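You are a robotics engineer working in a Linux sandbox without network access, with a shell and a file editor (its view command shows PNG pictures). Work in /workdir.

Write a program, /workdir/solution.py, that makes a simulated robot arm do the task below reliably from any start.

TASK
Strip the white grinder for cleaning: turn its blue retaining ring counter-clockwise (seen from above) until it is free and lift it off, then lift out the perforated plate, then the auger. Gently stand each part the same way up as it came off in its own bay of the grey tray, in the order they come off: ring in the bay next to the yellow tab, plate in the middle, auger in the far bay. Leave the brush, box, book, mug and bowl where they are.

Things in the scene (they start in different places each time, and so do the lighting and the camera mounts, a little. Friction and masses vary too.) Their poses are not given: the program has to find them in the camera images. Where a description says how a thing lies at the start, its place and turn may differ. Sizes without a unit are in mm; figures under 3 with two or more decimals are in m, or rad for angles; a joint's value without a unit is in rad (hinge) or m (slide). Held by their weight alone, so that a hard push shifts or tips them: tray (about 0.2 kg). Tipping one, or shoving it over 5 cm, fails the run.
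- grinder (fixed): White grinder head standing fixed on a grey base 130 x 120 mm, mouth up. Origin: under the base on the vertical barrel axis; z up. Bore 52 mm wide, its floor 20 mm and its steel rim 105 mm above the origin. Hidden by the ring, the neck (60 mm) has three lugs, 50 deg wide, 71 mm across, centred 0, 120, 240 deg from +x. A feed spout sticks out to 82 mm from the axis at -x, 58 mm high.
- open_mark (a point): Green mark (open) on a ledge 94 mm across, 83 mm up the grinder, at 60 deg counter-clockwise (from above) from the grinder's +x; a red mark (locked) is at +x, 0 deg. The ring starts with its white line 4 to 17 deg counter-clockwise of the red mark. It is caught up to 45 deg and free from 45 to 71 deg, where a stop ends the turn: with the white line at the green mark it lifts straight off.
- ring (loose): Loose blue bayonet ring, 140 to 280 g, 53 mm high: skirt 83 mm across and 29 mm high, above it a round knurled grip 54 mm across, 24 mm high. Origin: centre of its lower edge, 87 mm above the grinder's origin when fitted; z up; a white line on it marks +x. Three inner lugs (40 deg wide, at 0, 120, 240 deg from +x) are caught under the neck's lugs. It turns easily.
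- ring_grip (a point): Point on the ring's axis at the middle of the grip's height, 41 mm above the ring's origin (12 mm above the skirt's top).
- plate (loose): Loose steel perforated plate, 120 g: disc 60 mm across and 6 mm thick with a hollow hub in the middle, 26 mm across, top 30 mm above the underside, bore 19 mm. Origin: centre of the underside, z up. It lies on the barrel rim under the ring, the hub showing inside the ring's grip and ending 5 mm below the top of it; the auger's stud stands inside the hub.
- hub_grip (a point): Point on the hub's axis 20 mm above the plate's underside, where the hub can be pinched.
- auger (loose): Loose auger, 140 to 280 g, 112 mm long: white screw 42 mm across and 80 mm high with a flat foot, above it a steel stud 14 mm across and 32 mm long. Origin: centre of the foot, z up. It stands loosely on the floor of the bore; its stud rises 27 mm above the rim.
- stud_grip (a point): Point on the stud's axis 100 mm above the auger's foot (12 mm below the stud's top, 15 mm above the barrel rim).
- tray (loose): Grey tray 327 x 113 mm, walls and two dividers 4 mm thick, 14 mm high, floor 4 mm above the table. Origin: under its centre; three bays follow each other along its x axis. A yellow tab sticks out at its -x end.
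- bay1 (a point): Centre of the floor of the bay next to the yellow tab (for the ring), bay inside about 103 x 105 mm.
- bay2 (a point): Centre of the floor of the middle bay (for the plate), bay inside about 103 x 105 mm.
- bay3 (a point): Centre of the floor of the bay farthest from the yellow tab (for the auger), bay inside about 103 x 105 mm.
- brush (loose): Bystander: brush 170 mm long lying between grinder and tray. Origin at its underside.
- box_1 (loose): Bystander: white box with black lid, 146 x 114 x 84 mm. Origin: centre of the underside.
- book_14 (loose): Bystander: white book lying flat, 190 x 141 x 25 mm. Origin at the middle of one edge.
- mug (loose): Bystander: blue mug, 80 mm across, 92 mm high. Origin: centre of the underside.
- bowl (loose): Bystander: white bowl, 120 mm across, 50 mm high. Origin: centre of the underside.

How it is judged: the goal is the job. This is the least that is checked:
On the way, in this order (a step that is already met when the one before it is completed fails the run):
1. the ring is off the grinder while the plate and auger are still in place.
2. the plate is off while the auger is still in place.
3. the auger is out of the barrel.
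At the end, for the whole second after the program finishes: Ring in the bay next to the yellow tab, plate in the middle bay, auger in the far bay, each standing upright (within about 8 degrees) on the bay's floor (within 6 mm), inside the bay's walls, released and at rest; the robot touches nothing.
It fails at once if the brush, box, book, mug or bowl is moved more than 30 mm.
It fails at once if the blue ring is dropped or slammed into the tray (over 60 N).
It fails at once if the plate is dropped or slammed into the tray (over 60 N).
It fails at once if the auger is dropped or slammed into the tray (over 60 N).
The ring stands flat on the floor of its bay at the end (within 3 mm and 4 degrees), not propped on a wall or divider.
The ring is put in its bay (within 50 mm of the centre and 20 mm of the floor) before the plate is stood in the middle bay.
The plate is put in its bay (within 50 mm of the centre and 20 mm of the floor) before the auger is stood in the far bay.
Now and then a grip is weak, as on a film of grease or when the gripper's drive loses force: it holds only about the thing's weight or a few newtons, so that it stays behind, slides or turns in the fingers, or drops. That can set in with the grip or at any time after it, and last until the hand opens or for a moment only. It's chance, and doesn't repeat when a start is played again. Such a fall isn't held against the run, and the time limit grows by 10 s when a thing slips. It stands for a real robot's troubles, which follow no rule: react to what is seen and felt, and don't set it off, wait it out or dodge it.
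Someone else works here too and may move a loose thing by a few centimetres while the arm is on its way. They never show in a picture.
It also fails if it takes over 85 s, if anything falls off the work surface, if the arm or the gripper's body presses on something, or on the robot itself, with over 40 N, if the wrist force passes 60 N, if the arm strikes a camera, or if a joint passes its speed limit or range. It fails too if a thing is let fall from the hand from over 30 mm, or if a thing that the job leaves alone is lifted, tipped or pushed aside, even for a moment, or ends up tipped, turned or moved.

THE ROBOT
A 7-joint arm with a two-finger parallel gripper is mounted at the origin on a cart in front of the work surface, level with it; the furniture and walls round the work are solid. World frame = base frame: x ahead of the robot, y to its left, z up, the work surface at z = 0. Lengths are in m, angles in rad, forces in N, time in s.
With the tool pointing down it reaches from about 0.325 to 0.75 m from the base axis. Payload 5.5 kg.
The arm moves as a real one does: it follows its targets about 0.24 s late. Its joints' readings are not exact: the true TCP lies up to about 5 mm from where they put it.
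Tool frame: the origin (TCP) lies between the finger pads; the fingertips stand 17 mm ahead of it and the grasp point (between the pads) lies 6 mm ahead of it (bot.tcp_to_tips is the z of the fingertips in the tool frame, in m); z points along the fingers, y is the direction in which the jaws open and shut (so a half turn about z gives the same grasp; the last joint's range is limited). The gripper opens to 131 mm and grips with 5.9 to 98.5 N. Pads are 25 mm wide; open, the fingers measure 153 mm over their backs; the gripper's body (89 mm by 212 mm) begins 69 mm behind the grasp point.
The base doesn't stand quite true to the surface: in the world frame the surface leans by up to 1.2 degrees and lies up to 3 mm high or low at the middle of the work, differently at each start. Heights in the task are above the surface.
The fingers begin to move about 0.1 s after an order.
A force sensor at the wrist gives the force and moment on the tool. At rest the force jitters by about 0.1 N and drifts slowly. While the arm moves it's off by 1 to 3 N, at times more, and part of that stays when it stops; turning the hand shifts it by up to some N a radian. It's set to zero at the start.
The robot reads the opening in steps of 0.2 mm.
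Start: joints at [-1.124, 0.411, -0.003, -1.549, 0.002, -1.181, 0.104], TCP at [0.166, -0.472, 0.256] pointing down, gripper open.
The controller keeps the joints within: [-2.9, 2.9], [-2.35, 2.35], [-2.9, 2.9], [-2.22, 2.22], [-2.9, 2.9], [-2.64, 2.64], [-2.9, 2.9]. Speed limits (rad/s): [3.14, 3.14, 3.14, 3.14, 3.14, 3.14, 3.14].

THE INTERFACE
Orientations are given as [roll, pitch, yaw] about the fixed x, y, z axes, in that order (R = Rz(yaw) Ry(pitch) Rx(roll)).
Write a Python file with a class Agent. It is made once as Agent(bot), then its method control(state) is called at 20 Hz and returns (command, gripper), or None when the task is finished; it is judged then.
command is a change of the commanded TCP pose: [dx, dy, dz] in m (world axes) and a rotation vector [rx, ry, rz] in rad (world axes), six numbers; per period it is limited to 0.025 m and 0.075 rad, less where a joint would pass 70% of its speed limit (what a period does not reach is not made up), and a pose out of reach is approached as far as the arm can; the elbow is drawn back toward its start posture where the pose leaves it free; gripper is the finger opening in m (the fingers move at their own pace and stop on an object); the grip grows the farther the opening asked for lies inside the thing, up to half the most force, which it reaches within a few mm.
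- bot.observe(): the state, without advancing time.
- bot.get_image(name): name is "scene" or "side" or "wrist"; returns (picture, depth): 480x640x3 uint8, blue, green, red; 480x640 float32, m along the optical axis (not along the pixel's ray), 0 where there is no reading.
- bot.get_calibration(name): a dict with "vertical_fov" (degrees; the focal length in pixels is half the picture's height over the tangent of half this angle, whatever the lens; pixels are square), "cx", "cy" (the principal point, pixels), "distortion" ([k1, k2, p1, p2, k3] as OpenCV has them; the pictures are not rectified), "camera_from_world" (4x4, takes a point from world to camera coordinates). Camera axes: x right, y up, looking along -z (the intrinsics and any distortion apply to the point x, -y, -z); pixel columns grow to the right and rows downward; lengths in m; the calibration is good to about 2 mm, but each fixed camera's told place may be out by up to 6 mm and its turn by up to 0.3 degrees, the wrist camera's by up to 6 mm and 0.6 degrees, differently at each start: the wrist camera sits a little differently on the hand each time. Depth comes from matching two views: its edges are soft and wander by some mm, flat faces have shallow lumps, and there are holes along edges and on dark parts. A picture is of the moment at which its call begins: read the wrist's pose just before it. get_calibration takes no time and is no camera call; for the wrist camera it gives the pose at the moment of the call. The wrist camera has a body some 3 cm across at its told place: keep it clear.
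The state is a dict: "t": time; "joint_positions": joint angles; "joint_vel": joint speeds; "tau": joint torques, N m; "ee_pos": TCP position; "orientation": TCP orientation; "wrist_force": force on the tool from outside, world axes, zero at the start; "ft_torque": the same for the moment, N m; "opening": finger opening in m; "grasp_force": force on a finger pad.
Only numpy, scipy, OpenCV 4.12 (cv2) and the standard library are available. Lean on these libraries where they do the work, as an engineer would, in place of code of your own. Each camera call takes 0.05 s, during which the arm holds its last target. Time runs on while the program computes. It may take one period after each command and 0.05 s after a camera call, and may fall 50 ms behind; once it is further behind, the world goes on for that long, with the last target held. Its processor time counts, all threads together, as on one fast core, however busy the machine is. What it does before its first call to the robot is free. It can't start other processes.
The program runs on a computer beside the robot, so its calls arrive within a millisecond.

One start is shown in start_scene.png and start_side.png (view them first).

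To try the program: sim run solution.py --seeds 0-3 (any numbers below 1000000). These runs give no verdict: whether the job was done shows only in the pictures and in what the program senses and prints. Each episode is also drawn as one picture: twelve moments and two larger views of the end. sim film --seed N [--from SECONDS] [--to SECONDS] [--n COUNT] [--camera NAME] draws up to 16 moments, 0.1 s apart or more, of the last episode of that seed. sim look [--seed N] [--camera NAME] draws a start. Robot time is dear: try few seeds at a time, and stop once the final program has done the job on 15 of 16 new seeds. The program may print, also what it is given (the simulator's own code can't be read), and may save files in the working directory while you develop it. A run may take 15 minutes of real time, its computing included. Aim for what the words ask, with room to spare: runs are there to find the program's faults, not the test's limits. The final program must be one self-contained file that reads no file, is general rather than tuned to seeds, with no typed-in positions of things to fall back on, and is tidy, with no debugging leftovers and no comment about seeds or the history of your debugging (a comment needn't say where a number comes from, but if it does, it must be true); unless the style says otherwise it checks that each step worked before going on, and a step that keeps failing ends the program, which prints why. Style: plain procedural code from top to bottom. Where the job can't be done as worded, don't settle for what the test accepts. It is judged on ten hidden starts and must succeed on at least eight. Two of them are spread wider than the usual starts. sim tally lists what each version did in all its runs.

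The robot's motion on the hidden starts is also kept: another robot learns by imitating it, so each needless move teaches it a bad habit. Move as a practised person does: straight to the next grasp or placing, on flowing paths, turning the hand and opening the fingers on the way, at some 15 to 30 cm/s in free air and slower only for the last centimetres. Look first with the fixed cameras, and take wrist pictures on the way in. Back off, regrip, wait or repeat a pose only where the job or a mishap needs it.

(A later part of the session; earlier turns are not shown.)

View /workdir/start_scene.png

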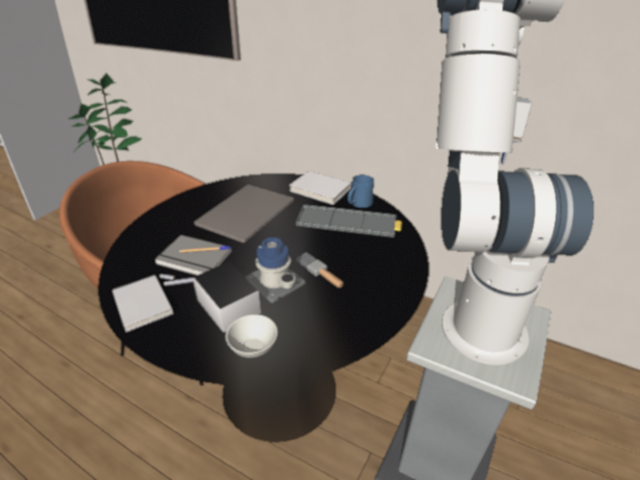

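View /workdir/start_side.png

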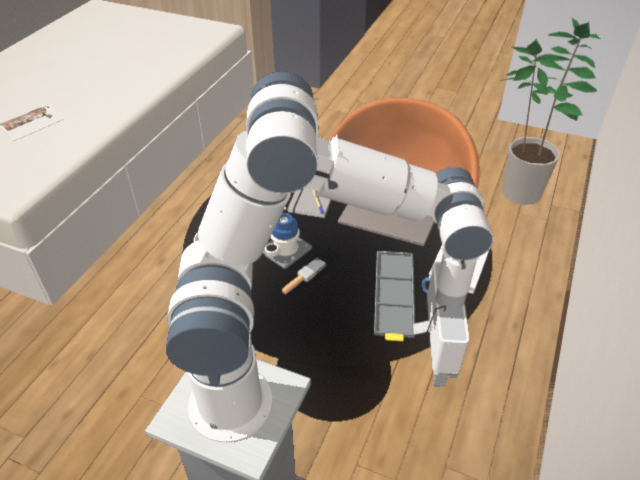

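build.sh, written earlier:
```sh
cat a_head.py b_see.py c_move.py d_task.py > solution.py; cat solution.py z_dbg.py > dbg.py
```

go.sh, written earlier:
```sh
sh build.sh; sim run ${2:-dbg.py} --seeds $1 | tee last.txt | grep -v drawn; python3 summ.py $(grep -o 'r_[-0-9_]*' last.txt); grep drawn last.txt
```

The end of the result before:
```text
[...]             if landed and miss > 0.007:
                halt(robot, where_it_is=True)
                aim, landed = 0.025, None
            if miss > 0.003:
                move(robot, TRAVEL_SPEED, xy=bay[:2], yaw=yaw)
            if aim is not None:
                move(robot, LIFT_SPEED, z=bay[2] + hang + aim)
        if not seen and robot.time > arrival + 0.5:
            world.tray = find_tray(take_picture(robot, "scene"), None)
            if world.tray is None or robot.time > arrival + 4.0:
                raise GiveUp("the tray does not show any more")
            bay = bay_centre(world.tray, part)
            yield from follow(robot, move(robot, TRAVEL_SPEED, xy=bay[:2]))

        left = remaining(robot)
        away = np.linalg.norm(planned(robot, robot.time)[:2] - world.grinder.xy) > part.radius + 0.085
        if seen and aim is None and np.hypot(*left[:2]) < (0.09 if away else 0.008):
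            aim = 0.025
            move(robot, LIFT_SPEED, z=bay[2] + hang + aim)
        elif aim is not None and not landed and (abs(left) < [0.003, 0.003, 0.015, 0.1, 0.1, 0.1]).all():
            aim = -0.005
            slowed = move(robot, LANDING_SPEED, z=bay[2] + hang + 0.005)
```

```bash
cd /workdir && (cat dbg.py; echo "FAULTS=[('plate','carry_to_bay',.14,.25)]"; cat inj.py) > injA.py; sh go.sh 12 injA.py
```

```text
seed 12: ran (33.23 s, 0.33 s of it while the program computed)
  peaks (forces smoothed over 0.04 s; joint_speed as a share of its limit): {'wrist_N': 16.16, 'joint_speed': 0.24}
  printed:
    ring: stands in its bay at 9.5 s
    inject plate carry_to_bay 14.29
    plate: it slipped out of the fingers
    plate: stands in its bay at 24.0 s
    auger: stands in its bay at 31.9 s
    log r_558_-197 t 31.88
1 run
r_558_-197 reac@0.3:2 clos@3.3:2 unlo@3.6:17 lift@5.0:4 carr@5.4:4 let_@9.0:17 open@9.2:2 stan@9.4:0 reac@9.6:2 clos@12.6:3 lift@13.0:7 carr@13.3:4 open@14.8:2 look@15.0:2 grip@17.4:2 clos@20.2:2 lift@20.6:4 carr@21.1:4 let_@23.5:13 open@23.7:9 stan@23.9:1 reac@24.1:3 clos@27.0:4 lift@27.4:11 carr@28.1:4 let_@31.0:2 open@31.1:1 stan@31.2:2
   angles [[-7, 29], [-8, 28], [-9, 28], [-10, 28], [-10, 28], [27, 28]]
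   tray 525,202,-18(0.51) 527,201,-18(0.47) 528,203,-18(0.69) 528,203,-18(0.58) 528,203,-18(0.47) 529,205,-17(0.39) 525,201,-17(0.37) 527,201,-17(0.66) 527,199,-18(0.26) 527,201,-18(0.26) 527,201,-17(0.52) 528,203,-17(0.53) 528,203,-17(0.42) 527,199,-17(0.28) 527,201,-17(0.56) 527,201,-17(0.52) 527,201,-17(0.45)
   hand [-1.6, -1.6, -1.5, -1.5, -1.5, None, -0.4, -0.4, -0.6, -0.4, -5.0, -5.0, -5.0, -5.0]
   tops 562,-210,139.1 563,-210,138.9 564,-210,138.8 564,-210,138.9 565,-210,138.9 424,236,57.2 564,-209,134.0 564,-209,133.8 None None 529,205,34.0 561,-208,131.2 561,-208,131.1 630,169,116.4
seed 12 drawn, picture: /workdir/pics/film_35_12.png
```

```bash
cd /workdir && sh build.sh && md5sum solution.py && sim run solution.py --seeds 100-107 | tee final1.txt
```

```text
68a4da631144eaaee82be33327e95e97  solution.py
seed 100: ran (28.36 s, 0.21 s of it while the program computed)
  peaks (forces smoothed over 0.04 s; joint_speed as a share of its limit): {'wrist_N': 25.16, 'joint_speed': 0.23}
  printed:
    ring: stands in its bay at 10.9 s
    plate: stands in its bay at 18.8 s
    auger: stands in its bay at 27.0 s
seed 101: ran (26.87 s, 0.23 s of it while the program computed)
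  peaks (forces smoothed over 0.04 s; joint_speed as a share of its limit): {'wrist_N': 18.95, 'joint_speed': 0.24}
  printed:
    ring: stands in its bay at 9.8 s
    plate: stands in its bay at 17.4 s
    auger: stands in its bay at 25.5 s
seed 102: ran (28.48 s, 0.18 s of it while the program computed)
  peaks (forces smoothed over 0.04 s; joint_speed as a share of its limit): {'wrist_N': 18.89, 'joint_speed': 0.35}; upsets: ['tray was moved 26 mm at 8.0 s']
  printed:
    ring: stands in its bay at 10.6 s
    plate: stands in its bay at 18.5 s
    auger: stands in its bay at 27.1 s
seed 103: ran (23.26 s, 0.31 s of it while the program computed)
  peaks (forces smoothed over 0.04 s; joint_speed as a share of its limit): {'wrist_N': 21.87, 'joint_speed': 0.24}; upsets: ['tray was moved 18 mm at 3.3 s']
  printed:
    ring: stands in its bay at 8.9 s
    plate: stands in its bay at 15.0 s
    auger: stands in its bay at 21.9 s
seed 104: ran (24.3 s, 0.2 s of it while the program computed)
  peaks (forces smoothed over 0.04 s; joint_speed as a share of its limit): {'wrist_N': 20.59, 'joint_speed': 0.41}
  printed:
    ring: stands in its bay at 9.7 s
    plate: stands in its bay at 16.1 s
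    auger: stands in its bay at 22.9 s
seed 105: ran (32.22 s, 0.22 s of it while the program computed)
  peaks (forces smoothed over 0.04 s; joint_speed as a share of its limit): {'wrist_N': 15.93, 'joint_speed': 0.25}; upsets: ['tray was moved 29 mm at 9.0 s']
  printed:
    ring: stands in its bay at 11.0 s
    plate: stands in its bay at 19.2 s
    auger: it did not come up with the hand
    auger: stands in its bay at 30.9 s
seed 106: ran (26.17 s, 0.17 s of it while the program computed)
  peaks (forces smoothed over 0.04 s; joint_speed as a share of its limit): {'wrist_N': 15.28, 'joint_speed': 0.24}
  printed:
    ring: it slipped out of the fingers
    ring: stands in its bay at 11.4 s
    plate: stands in its bay at 17.7 s
    auger: stands in its bay at 24.8 s
seed 107: ran (26.69 s, 0.39 s of it while the program computed)
  peaks (forces smoothed over 0.04 s; joint_speed as a share of its limit): {'wrist_N': 15.31, 'joint_speed': 0.24}
  printed:
    ring: stands in its bay at 10.2 s
    plate: stands in its bay at 17.4 s
    auger: stands in its bay at 25.3 s
seed 100 drawn, picture: /workdir/pics/film_43_100.png
seed 101 drawn, picture: /workdir/pics/film_43_101.png
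seed 102 drawn, picture: /workdir/pics/film_43_102.png
seed 103 drawn, picture: /workdir/pics/film_43_103.png
seed 104 drawn, picture: /workdir/pics/film_43_104.png
seed 105 drawn, picture: /workdir/pics/film_43_105.png
seed 106 drawn, picture: /workdir/pics/film_43_106.png
seed 107 drawn, picture: /workdir/pics/film_43_107.png
8 run
```

```bash
cd /workdir && sim tally | tail -3; cat > mont.py <<'E'
import cv2,sys,numpy as np,glob
ims=[]
for f in sys.argv[2:]:
    im=cv2.imread(f)[675:]; im=cv2.resize(im,None,fx=.8,fy=.8,interpolation=cv2.INTER_AREA)
    cv2.putText(im,f.split('_')[-1][:-4],(10,60),0,1,(0,255,255),2); ims.append(im)
print(ims[0].shape)
cv2.imwrite(sys.argv[1],np.vstack([np.hstack(ims[i:i+2]) for i in range(0,len(ims),2)]))
E
python3 mont.py m.png pics/film_43_10[0-7].png
```

View /workdir/m.png

```text
version 12, injA.py: 1 runs, on seeds 12; peak wrist force 16 N, highest fall 112 mm, largest shift of a thing to be left alone 156 mm
version 13, injA.py: 1 runs, on seeds 12; peak wrist force 16 N, highest fall 107 mm, largest shift of a thing to be left alone 16 mm
version 14, solution.py as it stands: 8 runs, on seeds 100-107; peak wrist force 25 N, highest fall 0 mm, largest shift of a thing to be left alone 0 mm
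(360, 960, 3)
```

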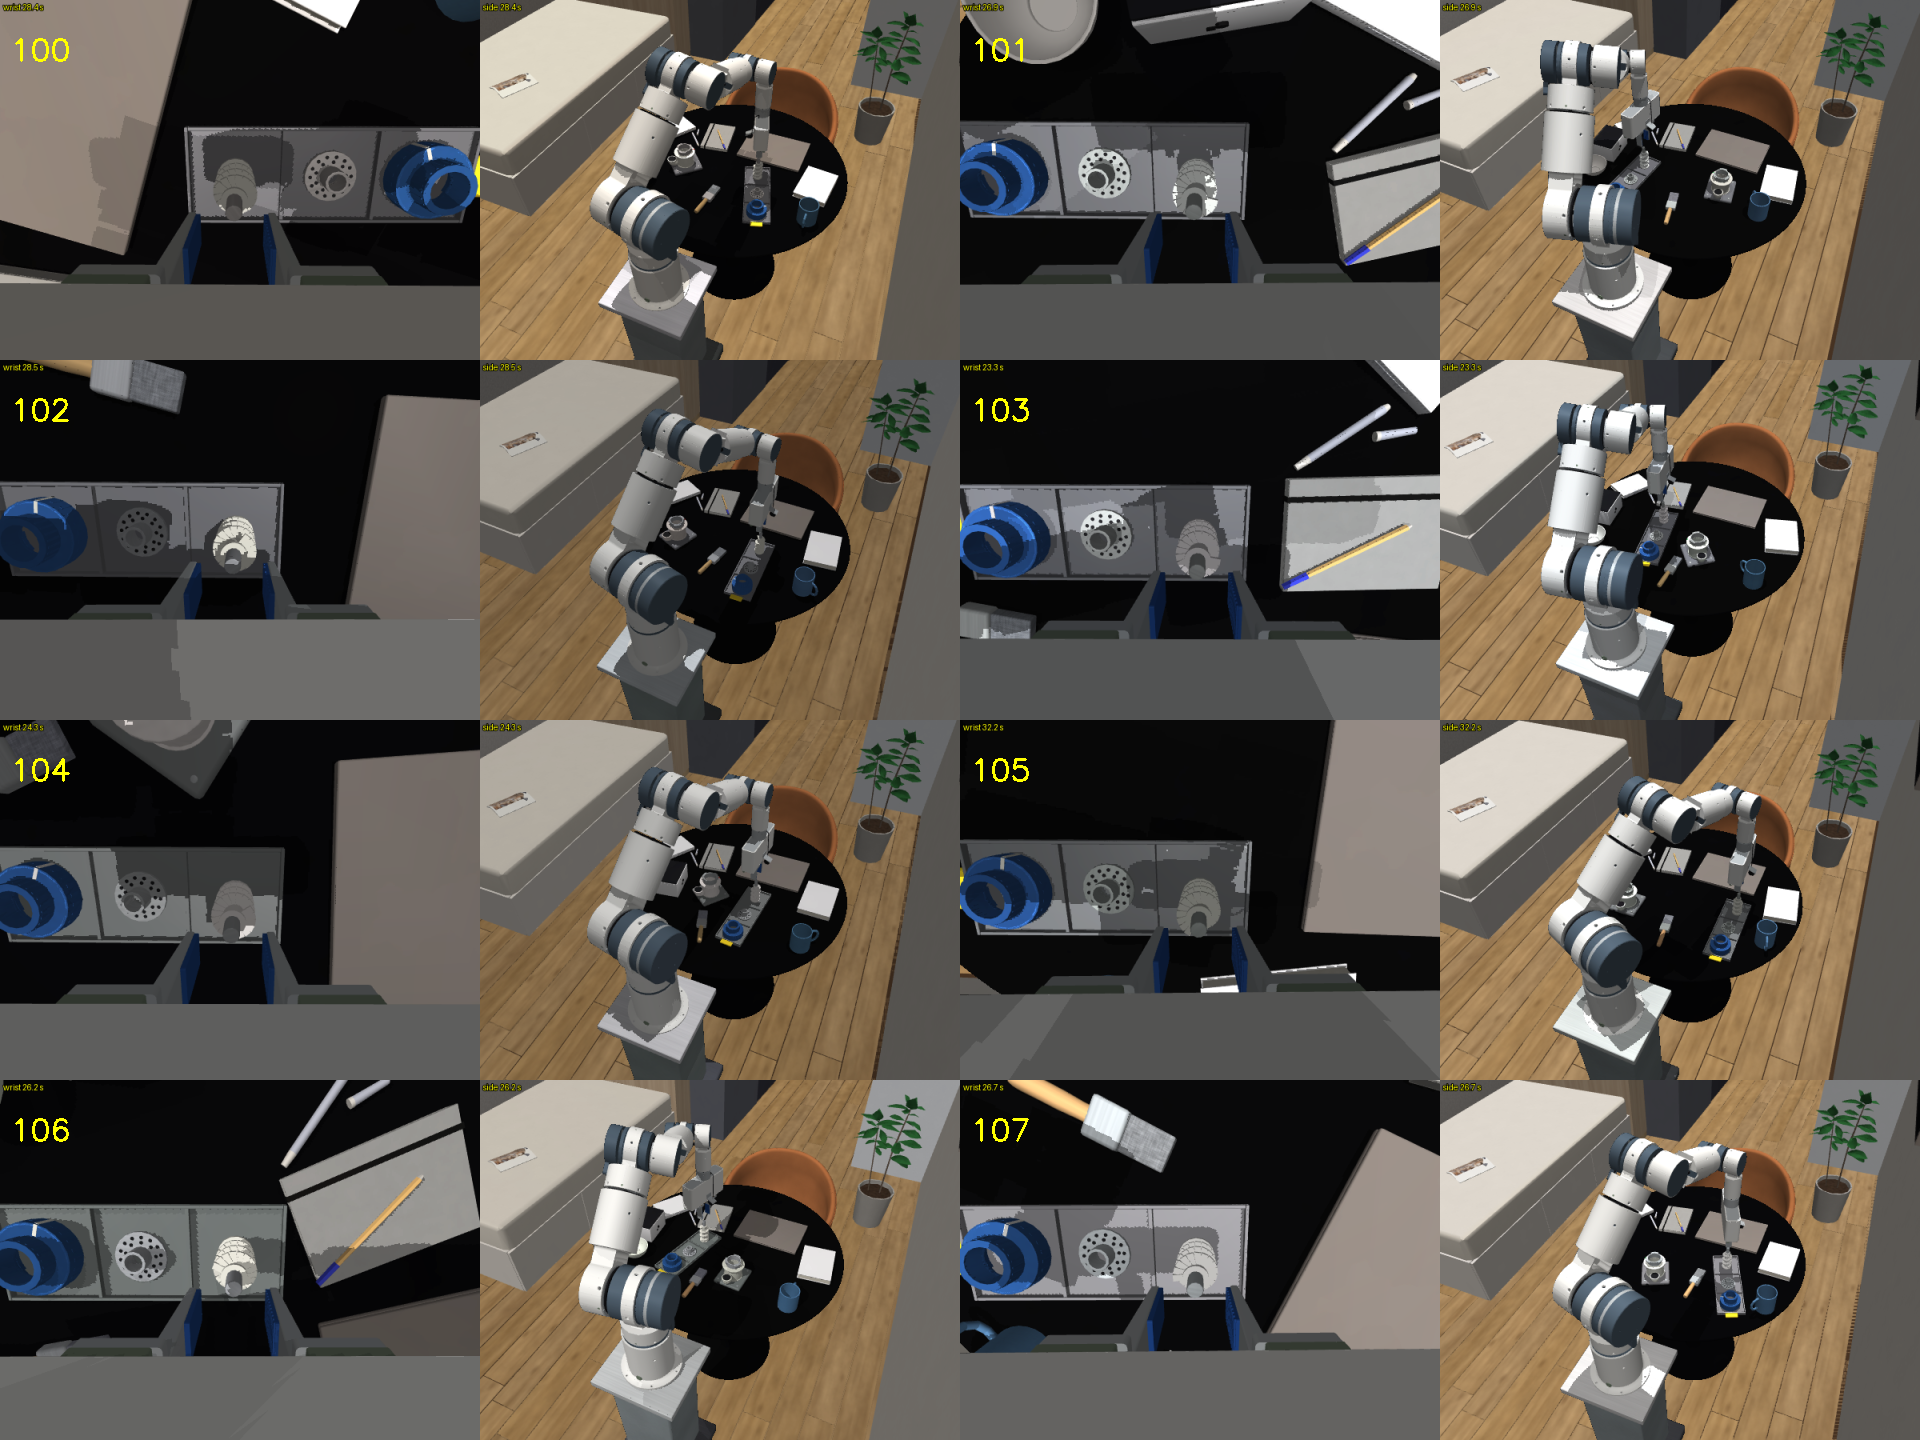

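```bash
cd /workdir && sim film --seed 106 --from 7.4 --to 11.4 --n 16 --camera wrist
```

```text
picture: /workdir/pics/part_2_106.png
```

View /workdir/pics/part_2_106.png

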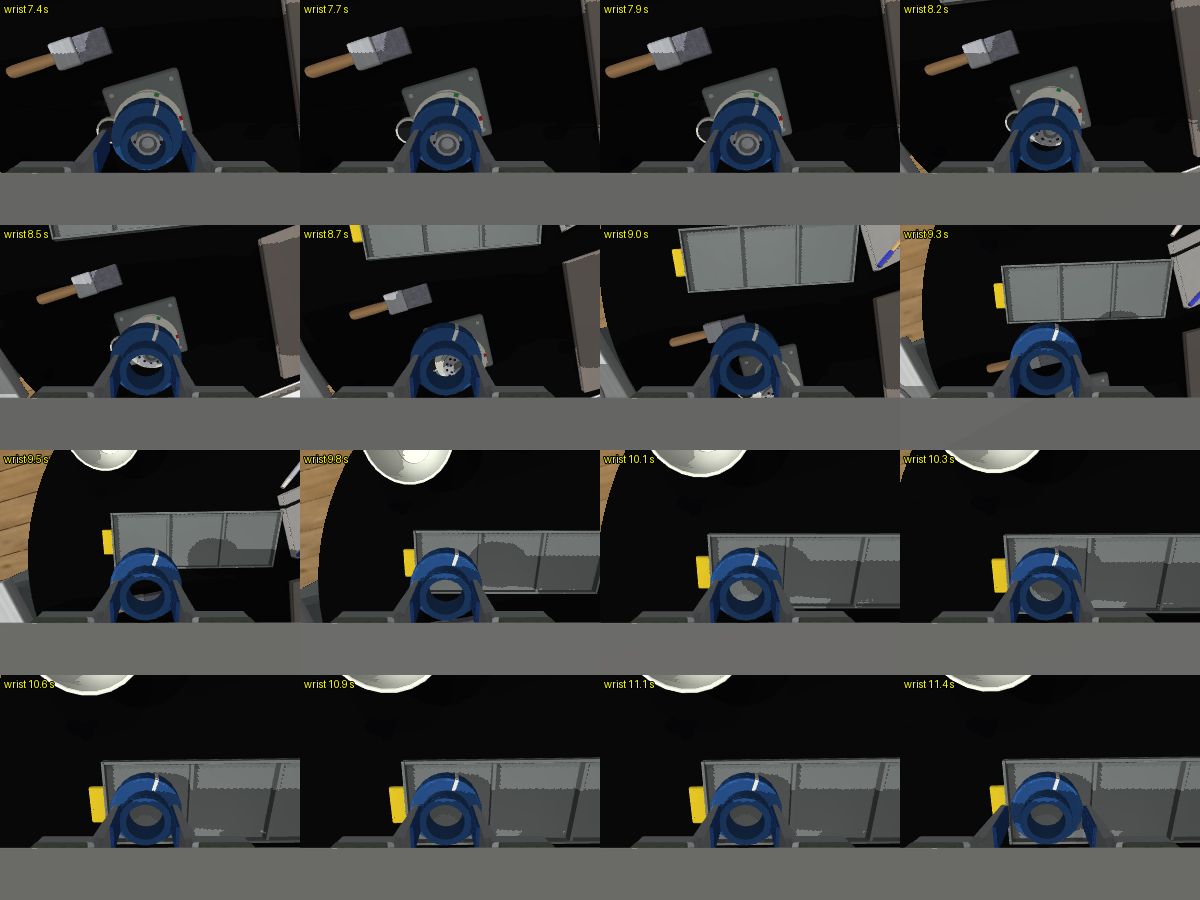

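```bash
cd /workdir && sim film --seed 106 --from 4.2 --to 7.2 --n 16 --camera wrist
```

```bash
cd /workdir && sim run solution.py --seeds 108-115 | tee final2.txt; sim tally | tail -1
```

```text
picture: /workdir/pics/part_3_106.png
```

```text
seed 108: ran (28.68 s, 0.23 s of it while the program computed)
  peaks (forces smoothed over 0.04 s; joint_speed as a share of its limit): {'wrist_N': 19.59, 'joint_speed': 0.33}; upsets: ['tray was moved 27 mm at 7.8 s']
  printed:
    ring: stands in its bay at 10.3 s
    plate: stands in its bay at 18.3 s
    auger: stands in its bay at 27.3 s
seed 109: ran (27.83 s, 0.23 s of it while the program computed)
  peaks (forces smoothed over 0.04 s; joint_speed as a share of its limit): {'wrist_N': 17.59, 'joint_speed': 0.24}
  printed:
    ring: stands in its bay at 9.0 s
    plate: stands in its bay at 16.1 s
    auger: it did not come up with the hand
    auger: stands in its bay at 26.5 s
seed 110: ran (25.1 s, 0.2 s of it while the program computed)
  peaks (forces smoothed over 0.04 s; joint_speed as a share of its limit): {'wrist_N': 16.49, 'joint_speed': 0.24}
  printed:
    ring: stands in its bay at 8.8 s
    plate: stands in its bay at 15.8 s
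    auger: stands in its bay at 23.8 s
seed 111: ran (24.33 s, 0.23 s of it while the program computed)
  peaks (forces smoothed over 0.04 s; joint_speed as a share of its limit): {'wrist_N': 20.4, 'joint_speed': 0.3}
  printed:
    ring: stands in its bay at 9.8 s
    plate: stands in its bay at 16.3 s
    auger: stands in its bay at 23.0 s
seed 112: ran (28.12 s, 0.17 s of it while the program computed)
  peaks (forces smoothed over 0.04 s; joint_speed as a share of its limit): {'wrist_N': 20.78, 'joint_speed': 0.37}
  printed:
    ring: stands in its bay at 10.4 s
    plate: stands in its bay at 18.1 s
    auger: stands in its bay at 26.8 s
seed 113: ran (32.82 s, 0.27 s of it while the program computed)
  peaks (forces smoothed over 0.04 s; joint_speed as a share of its limit): {'wrist_N': 16.22, 'joint_speed': 0.24}
  printed:
    ring: stands in its bay at 11.0 s
    plate: stands in its bay at 19.0 s
    auger: it did not come up with the hand
    auger: stands in its bay at 31.5 s
seed 114: ran (28.54 s, 0.29 s of it while the program computed)
  peaks (forces smoothed over 0.04 s; joint_speed as a share of its limit): {'wrist_N': 18.93, 'joint_speed': 0.25}
  printed:
    ring: stands in its bay at 9.8 s
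    plate: stands in its bay at 18.0 s
    auger: stands in its bay at 27.2 s
seed 115: ran (22.67 s, 0.17 s of it while the program computed)
  peaks (forces smoothed over 0.04 s; joint_speed as a share of its limit): {'wrist_N': 18.24, 'joint_speed': 0.24}
  printed:
    ring: stands in its bay at 8.6 s
    plate: stands in its bay at 14.5 s
    auger: stands in its bay at 21.3 s
seed 108 drawn, picture: /workdir/pics/film_51_108.png
seed 109 drawn, picture: /workdir/pics/film_51_109.png
seed 110 drawn, picture: /workdir/pics/film_51_110.png
seed 111 drawn, picture: /workdir/pics/film_51_111.png
seed 112 drawn, picture: /workdir/pics/film_51_112.png
seed 113 drawn, picture: /workdir/pics/film_51_113.png
seed 114 drawn, picture: /workdir/pics/film_51_114.png
seed 115 drawn, picture: /workdir/pics/film_51_115.png
8 run
version 14, solution.py as it stands: 16 runs, on seeds 100-115; peak wrist force 25 N, highest fall 0 mm, largest shift of a thing to be left alone 0 mm
```

View /workdir/pics/part_3_106.png

```bash
cd /workdir && python3 mont.py m.png pics/film_51_10[89].png pics/film_51_11[0-5].png; sim film --seed 113 --from 21.6 --to 24.6 --n 16 --camera wrist
```

View /workdir/m.png

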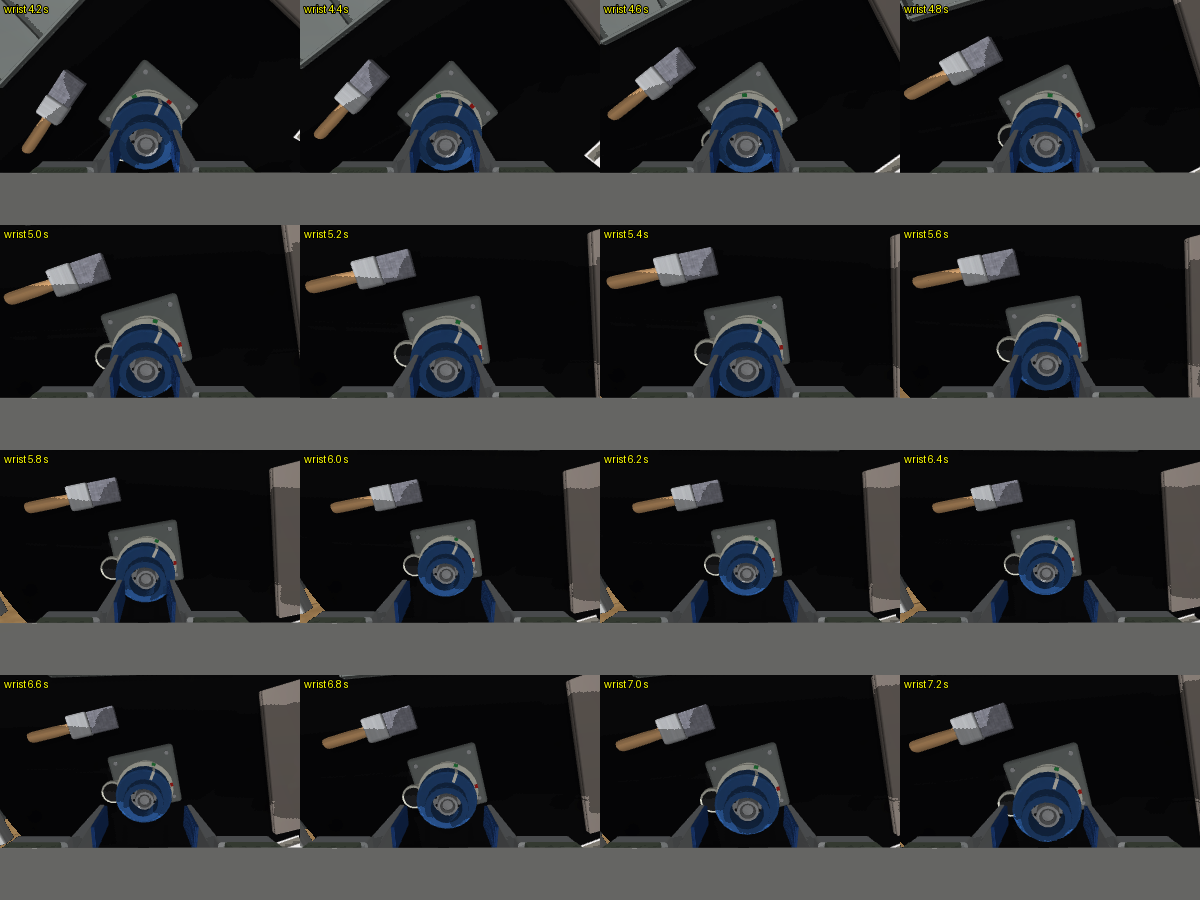

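```text
(360, 960, 3)
picture: /workdir/pics/part_4_113.png
```

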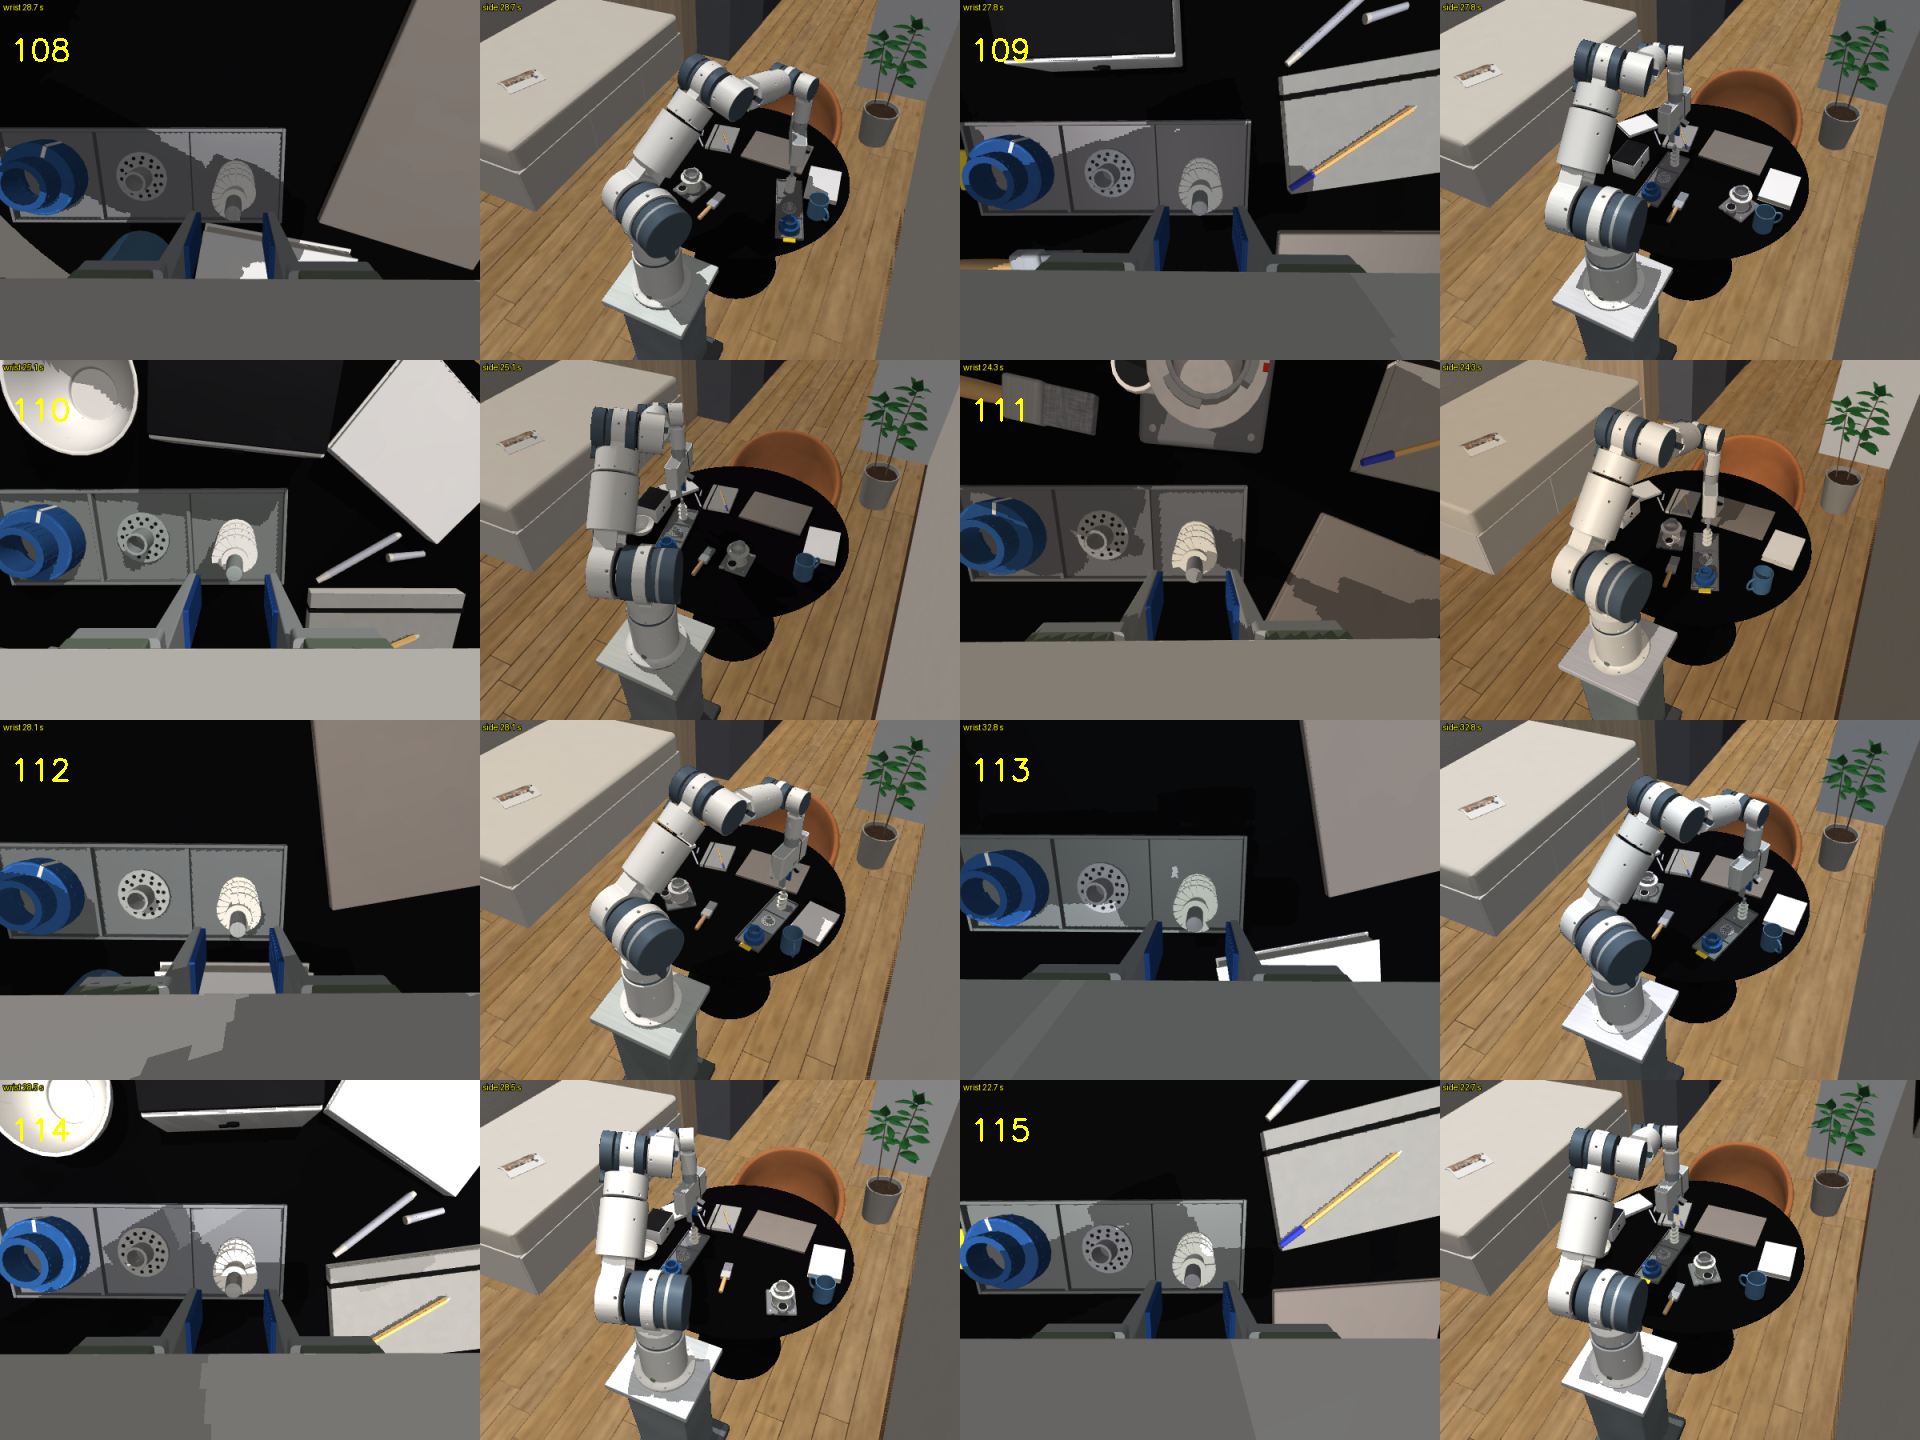

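View /workdir/pics/part_4_113.png

```bash
cd /workdir && md5sum solution.py; python3 -m pyflakes solution.py; wc -l solution.py; awk 'length>110' solution.py | wc -l; grep -niE 'seed|debug|open\(|pickle|todo' solution.py; grep -E '^(import|from)' solution.py
```

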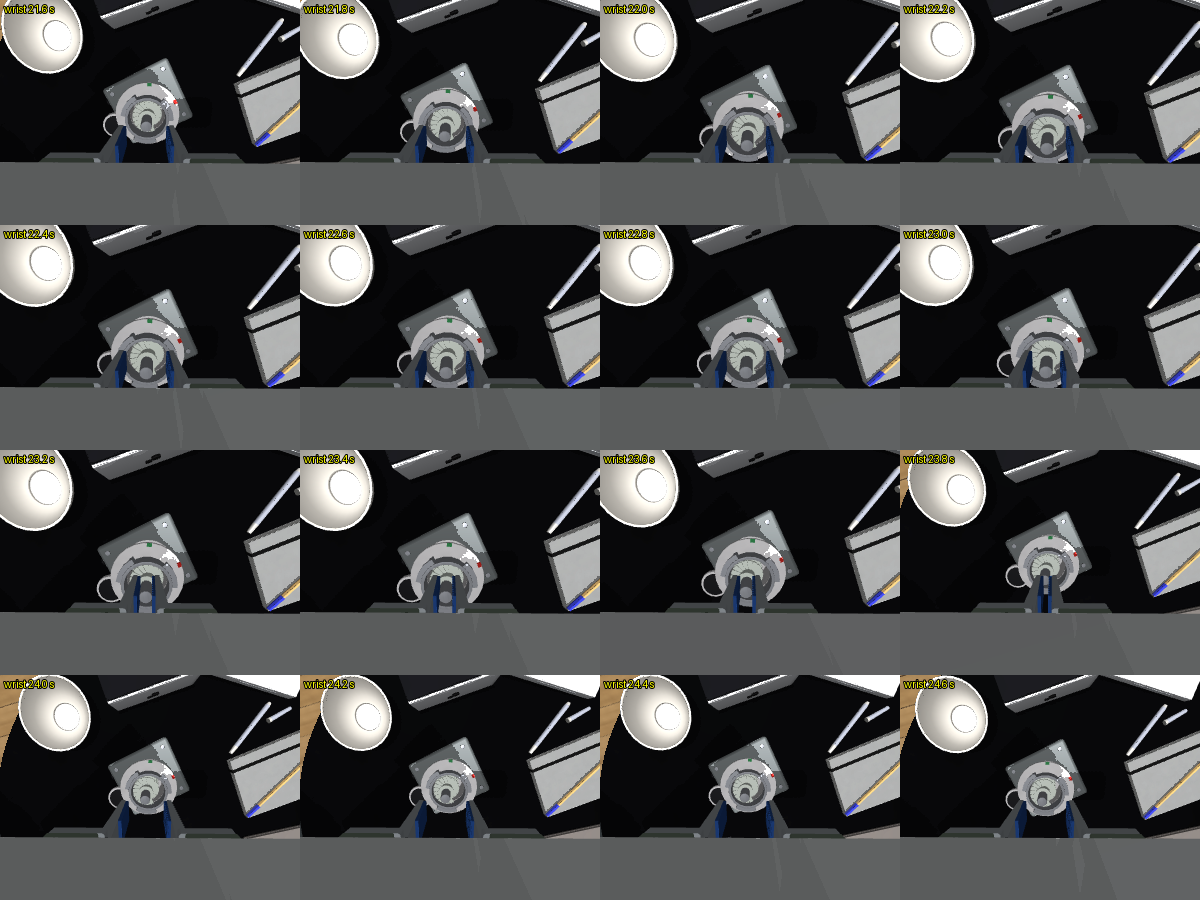

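```text
68a4da631144eaaee82be33327e95e97  solution.py
1067 solution.py
0
955:def lay_auger_in_the_open(robot, world, scene, obstacles, top, axis):
998:        yield from lay_auger_in_the_open(robot, world, scene, obstacles, top, axis)
from functools import cache
from itertools import product
from types import SimpleNamespace as Record
import cv2
import numpy as np
from scipy.ndimage import uniform_filter1d
from scipy.optimize import least_squares
from scipy.spatial import cKDTree
from scipy.spatial.transform import Rotation
```

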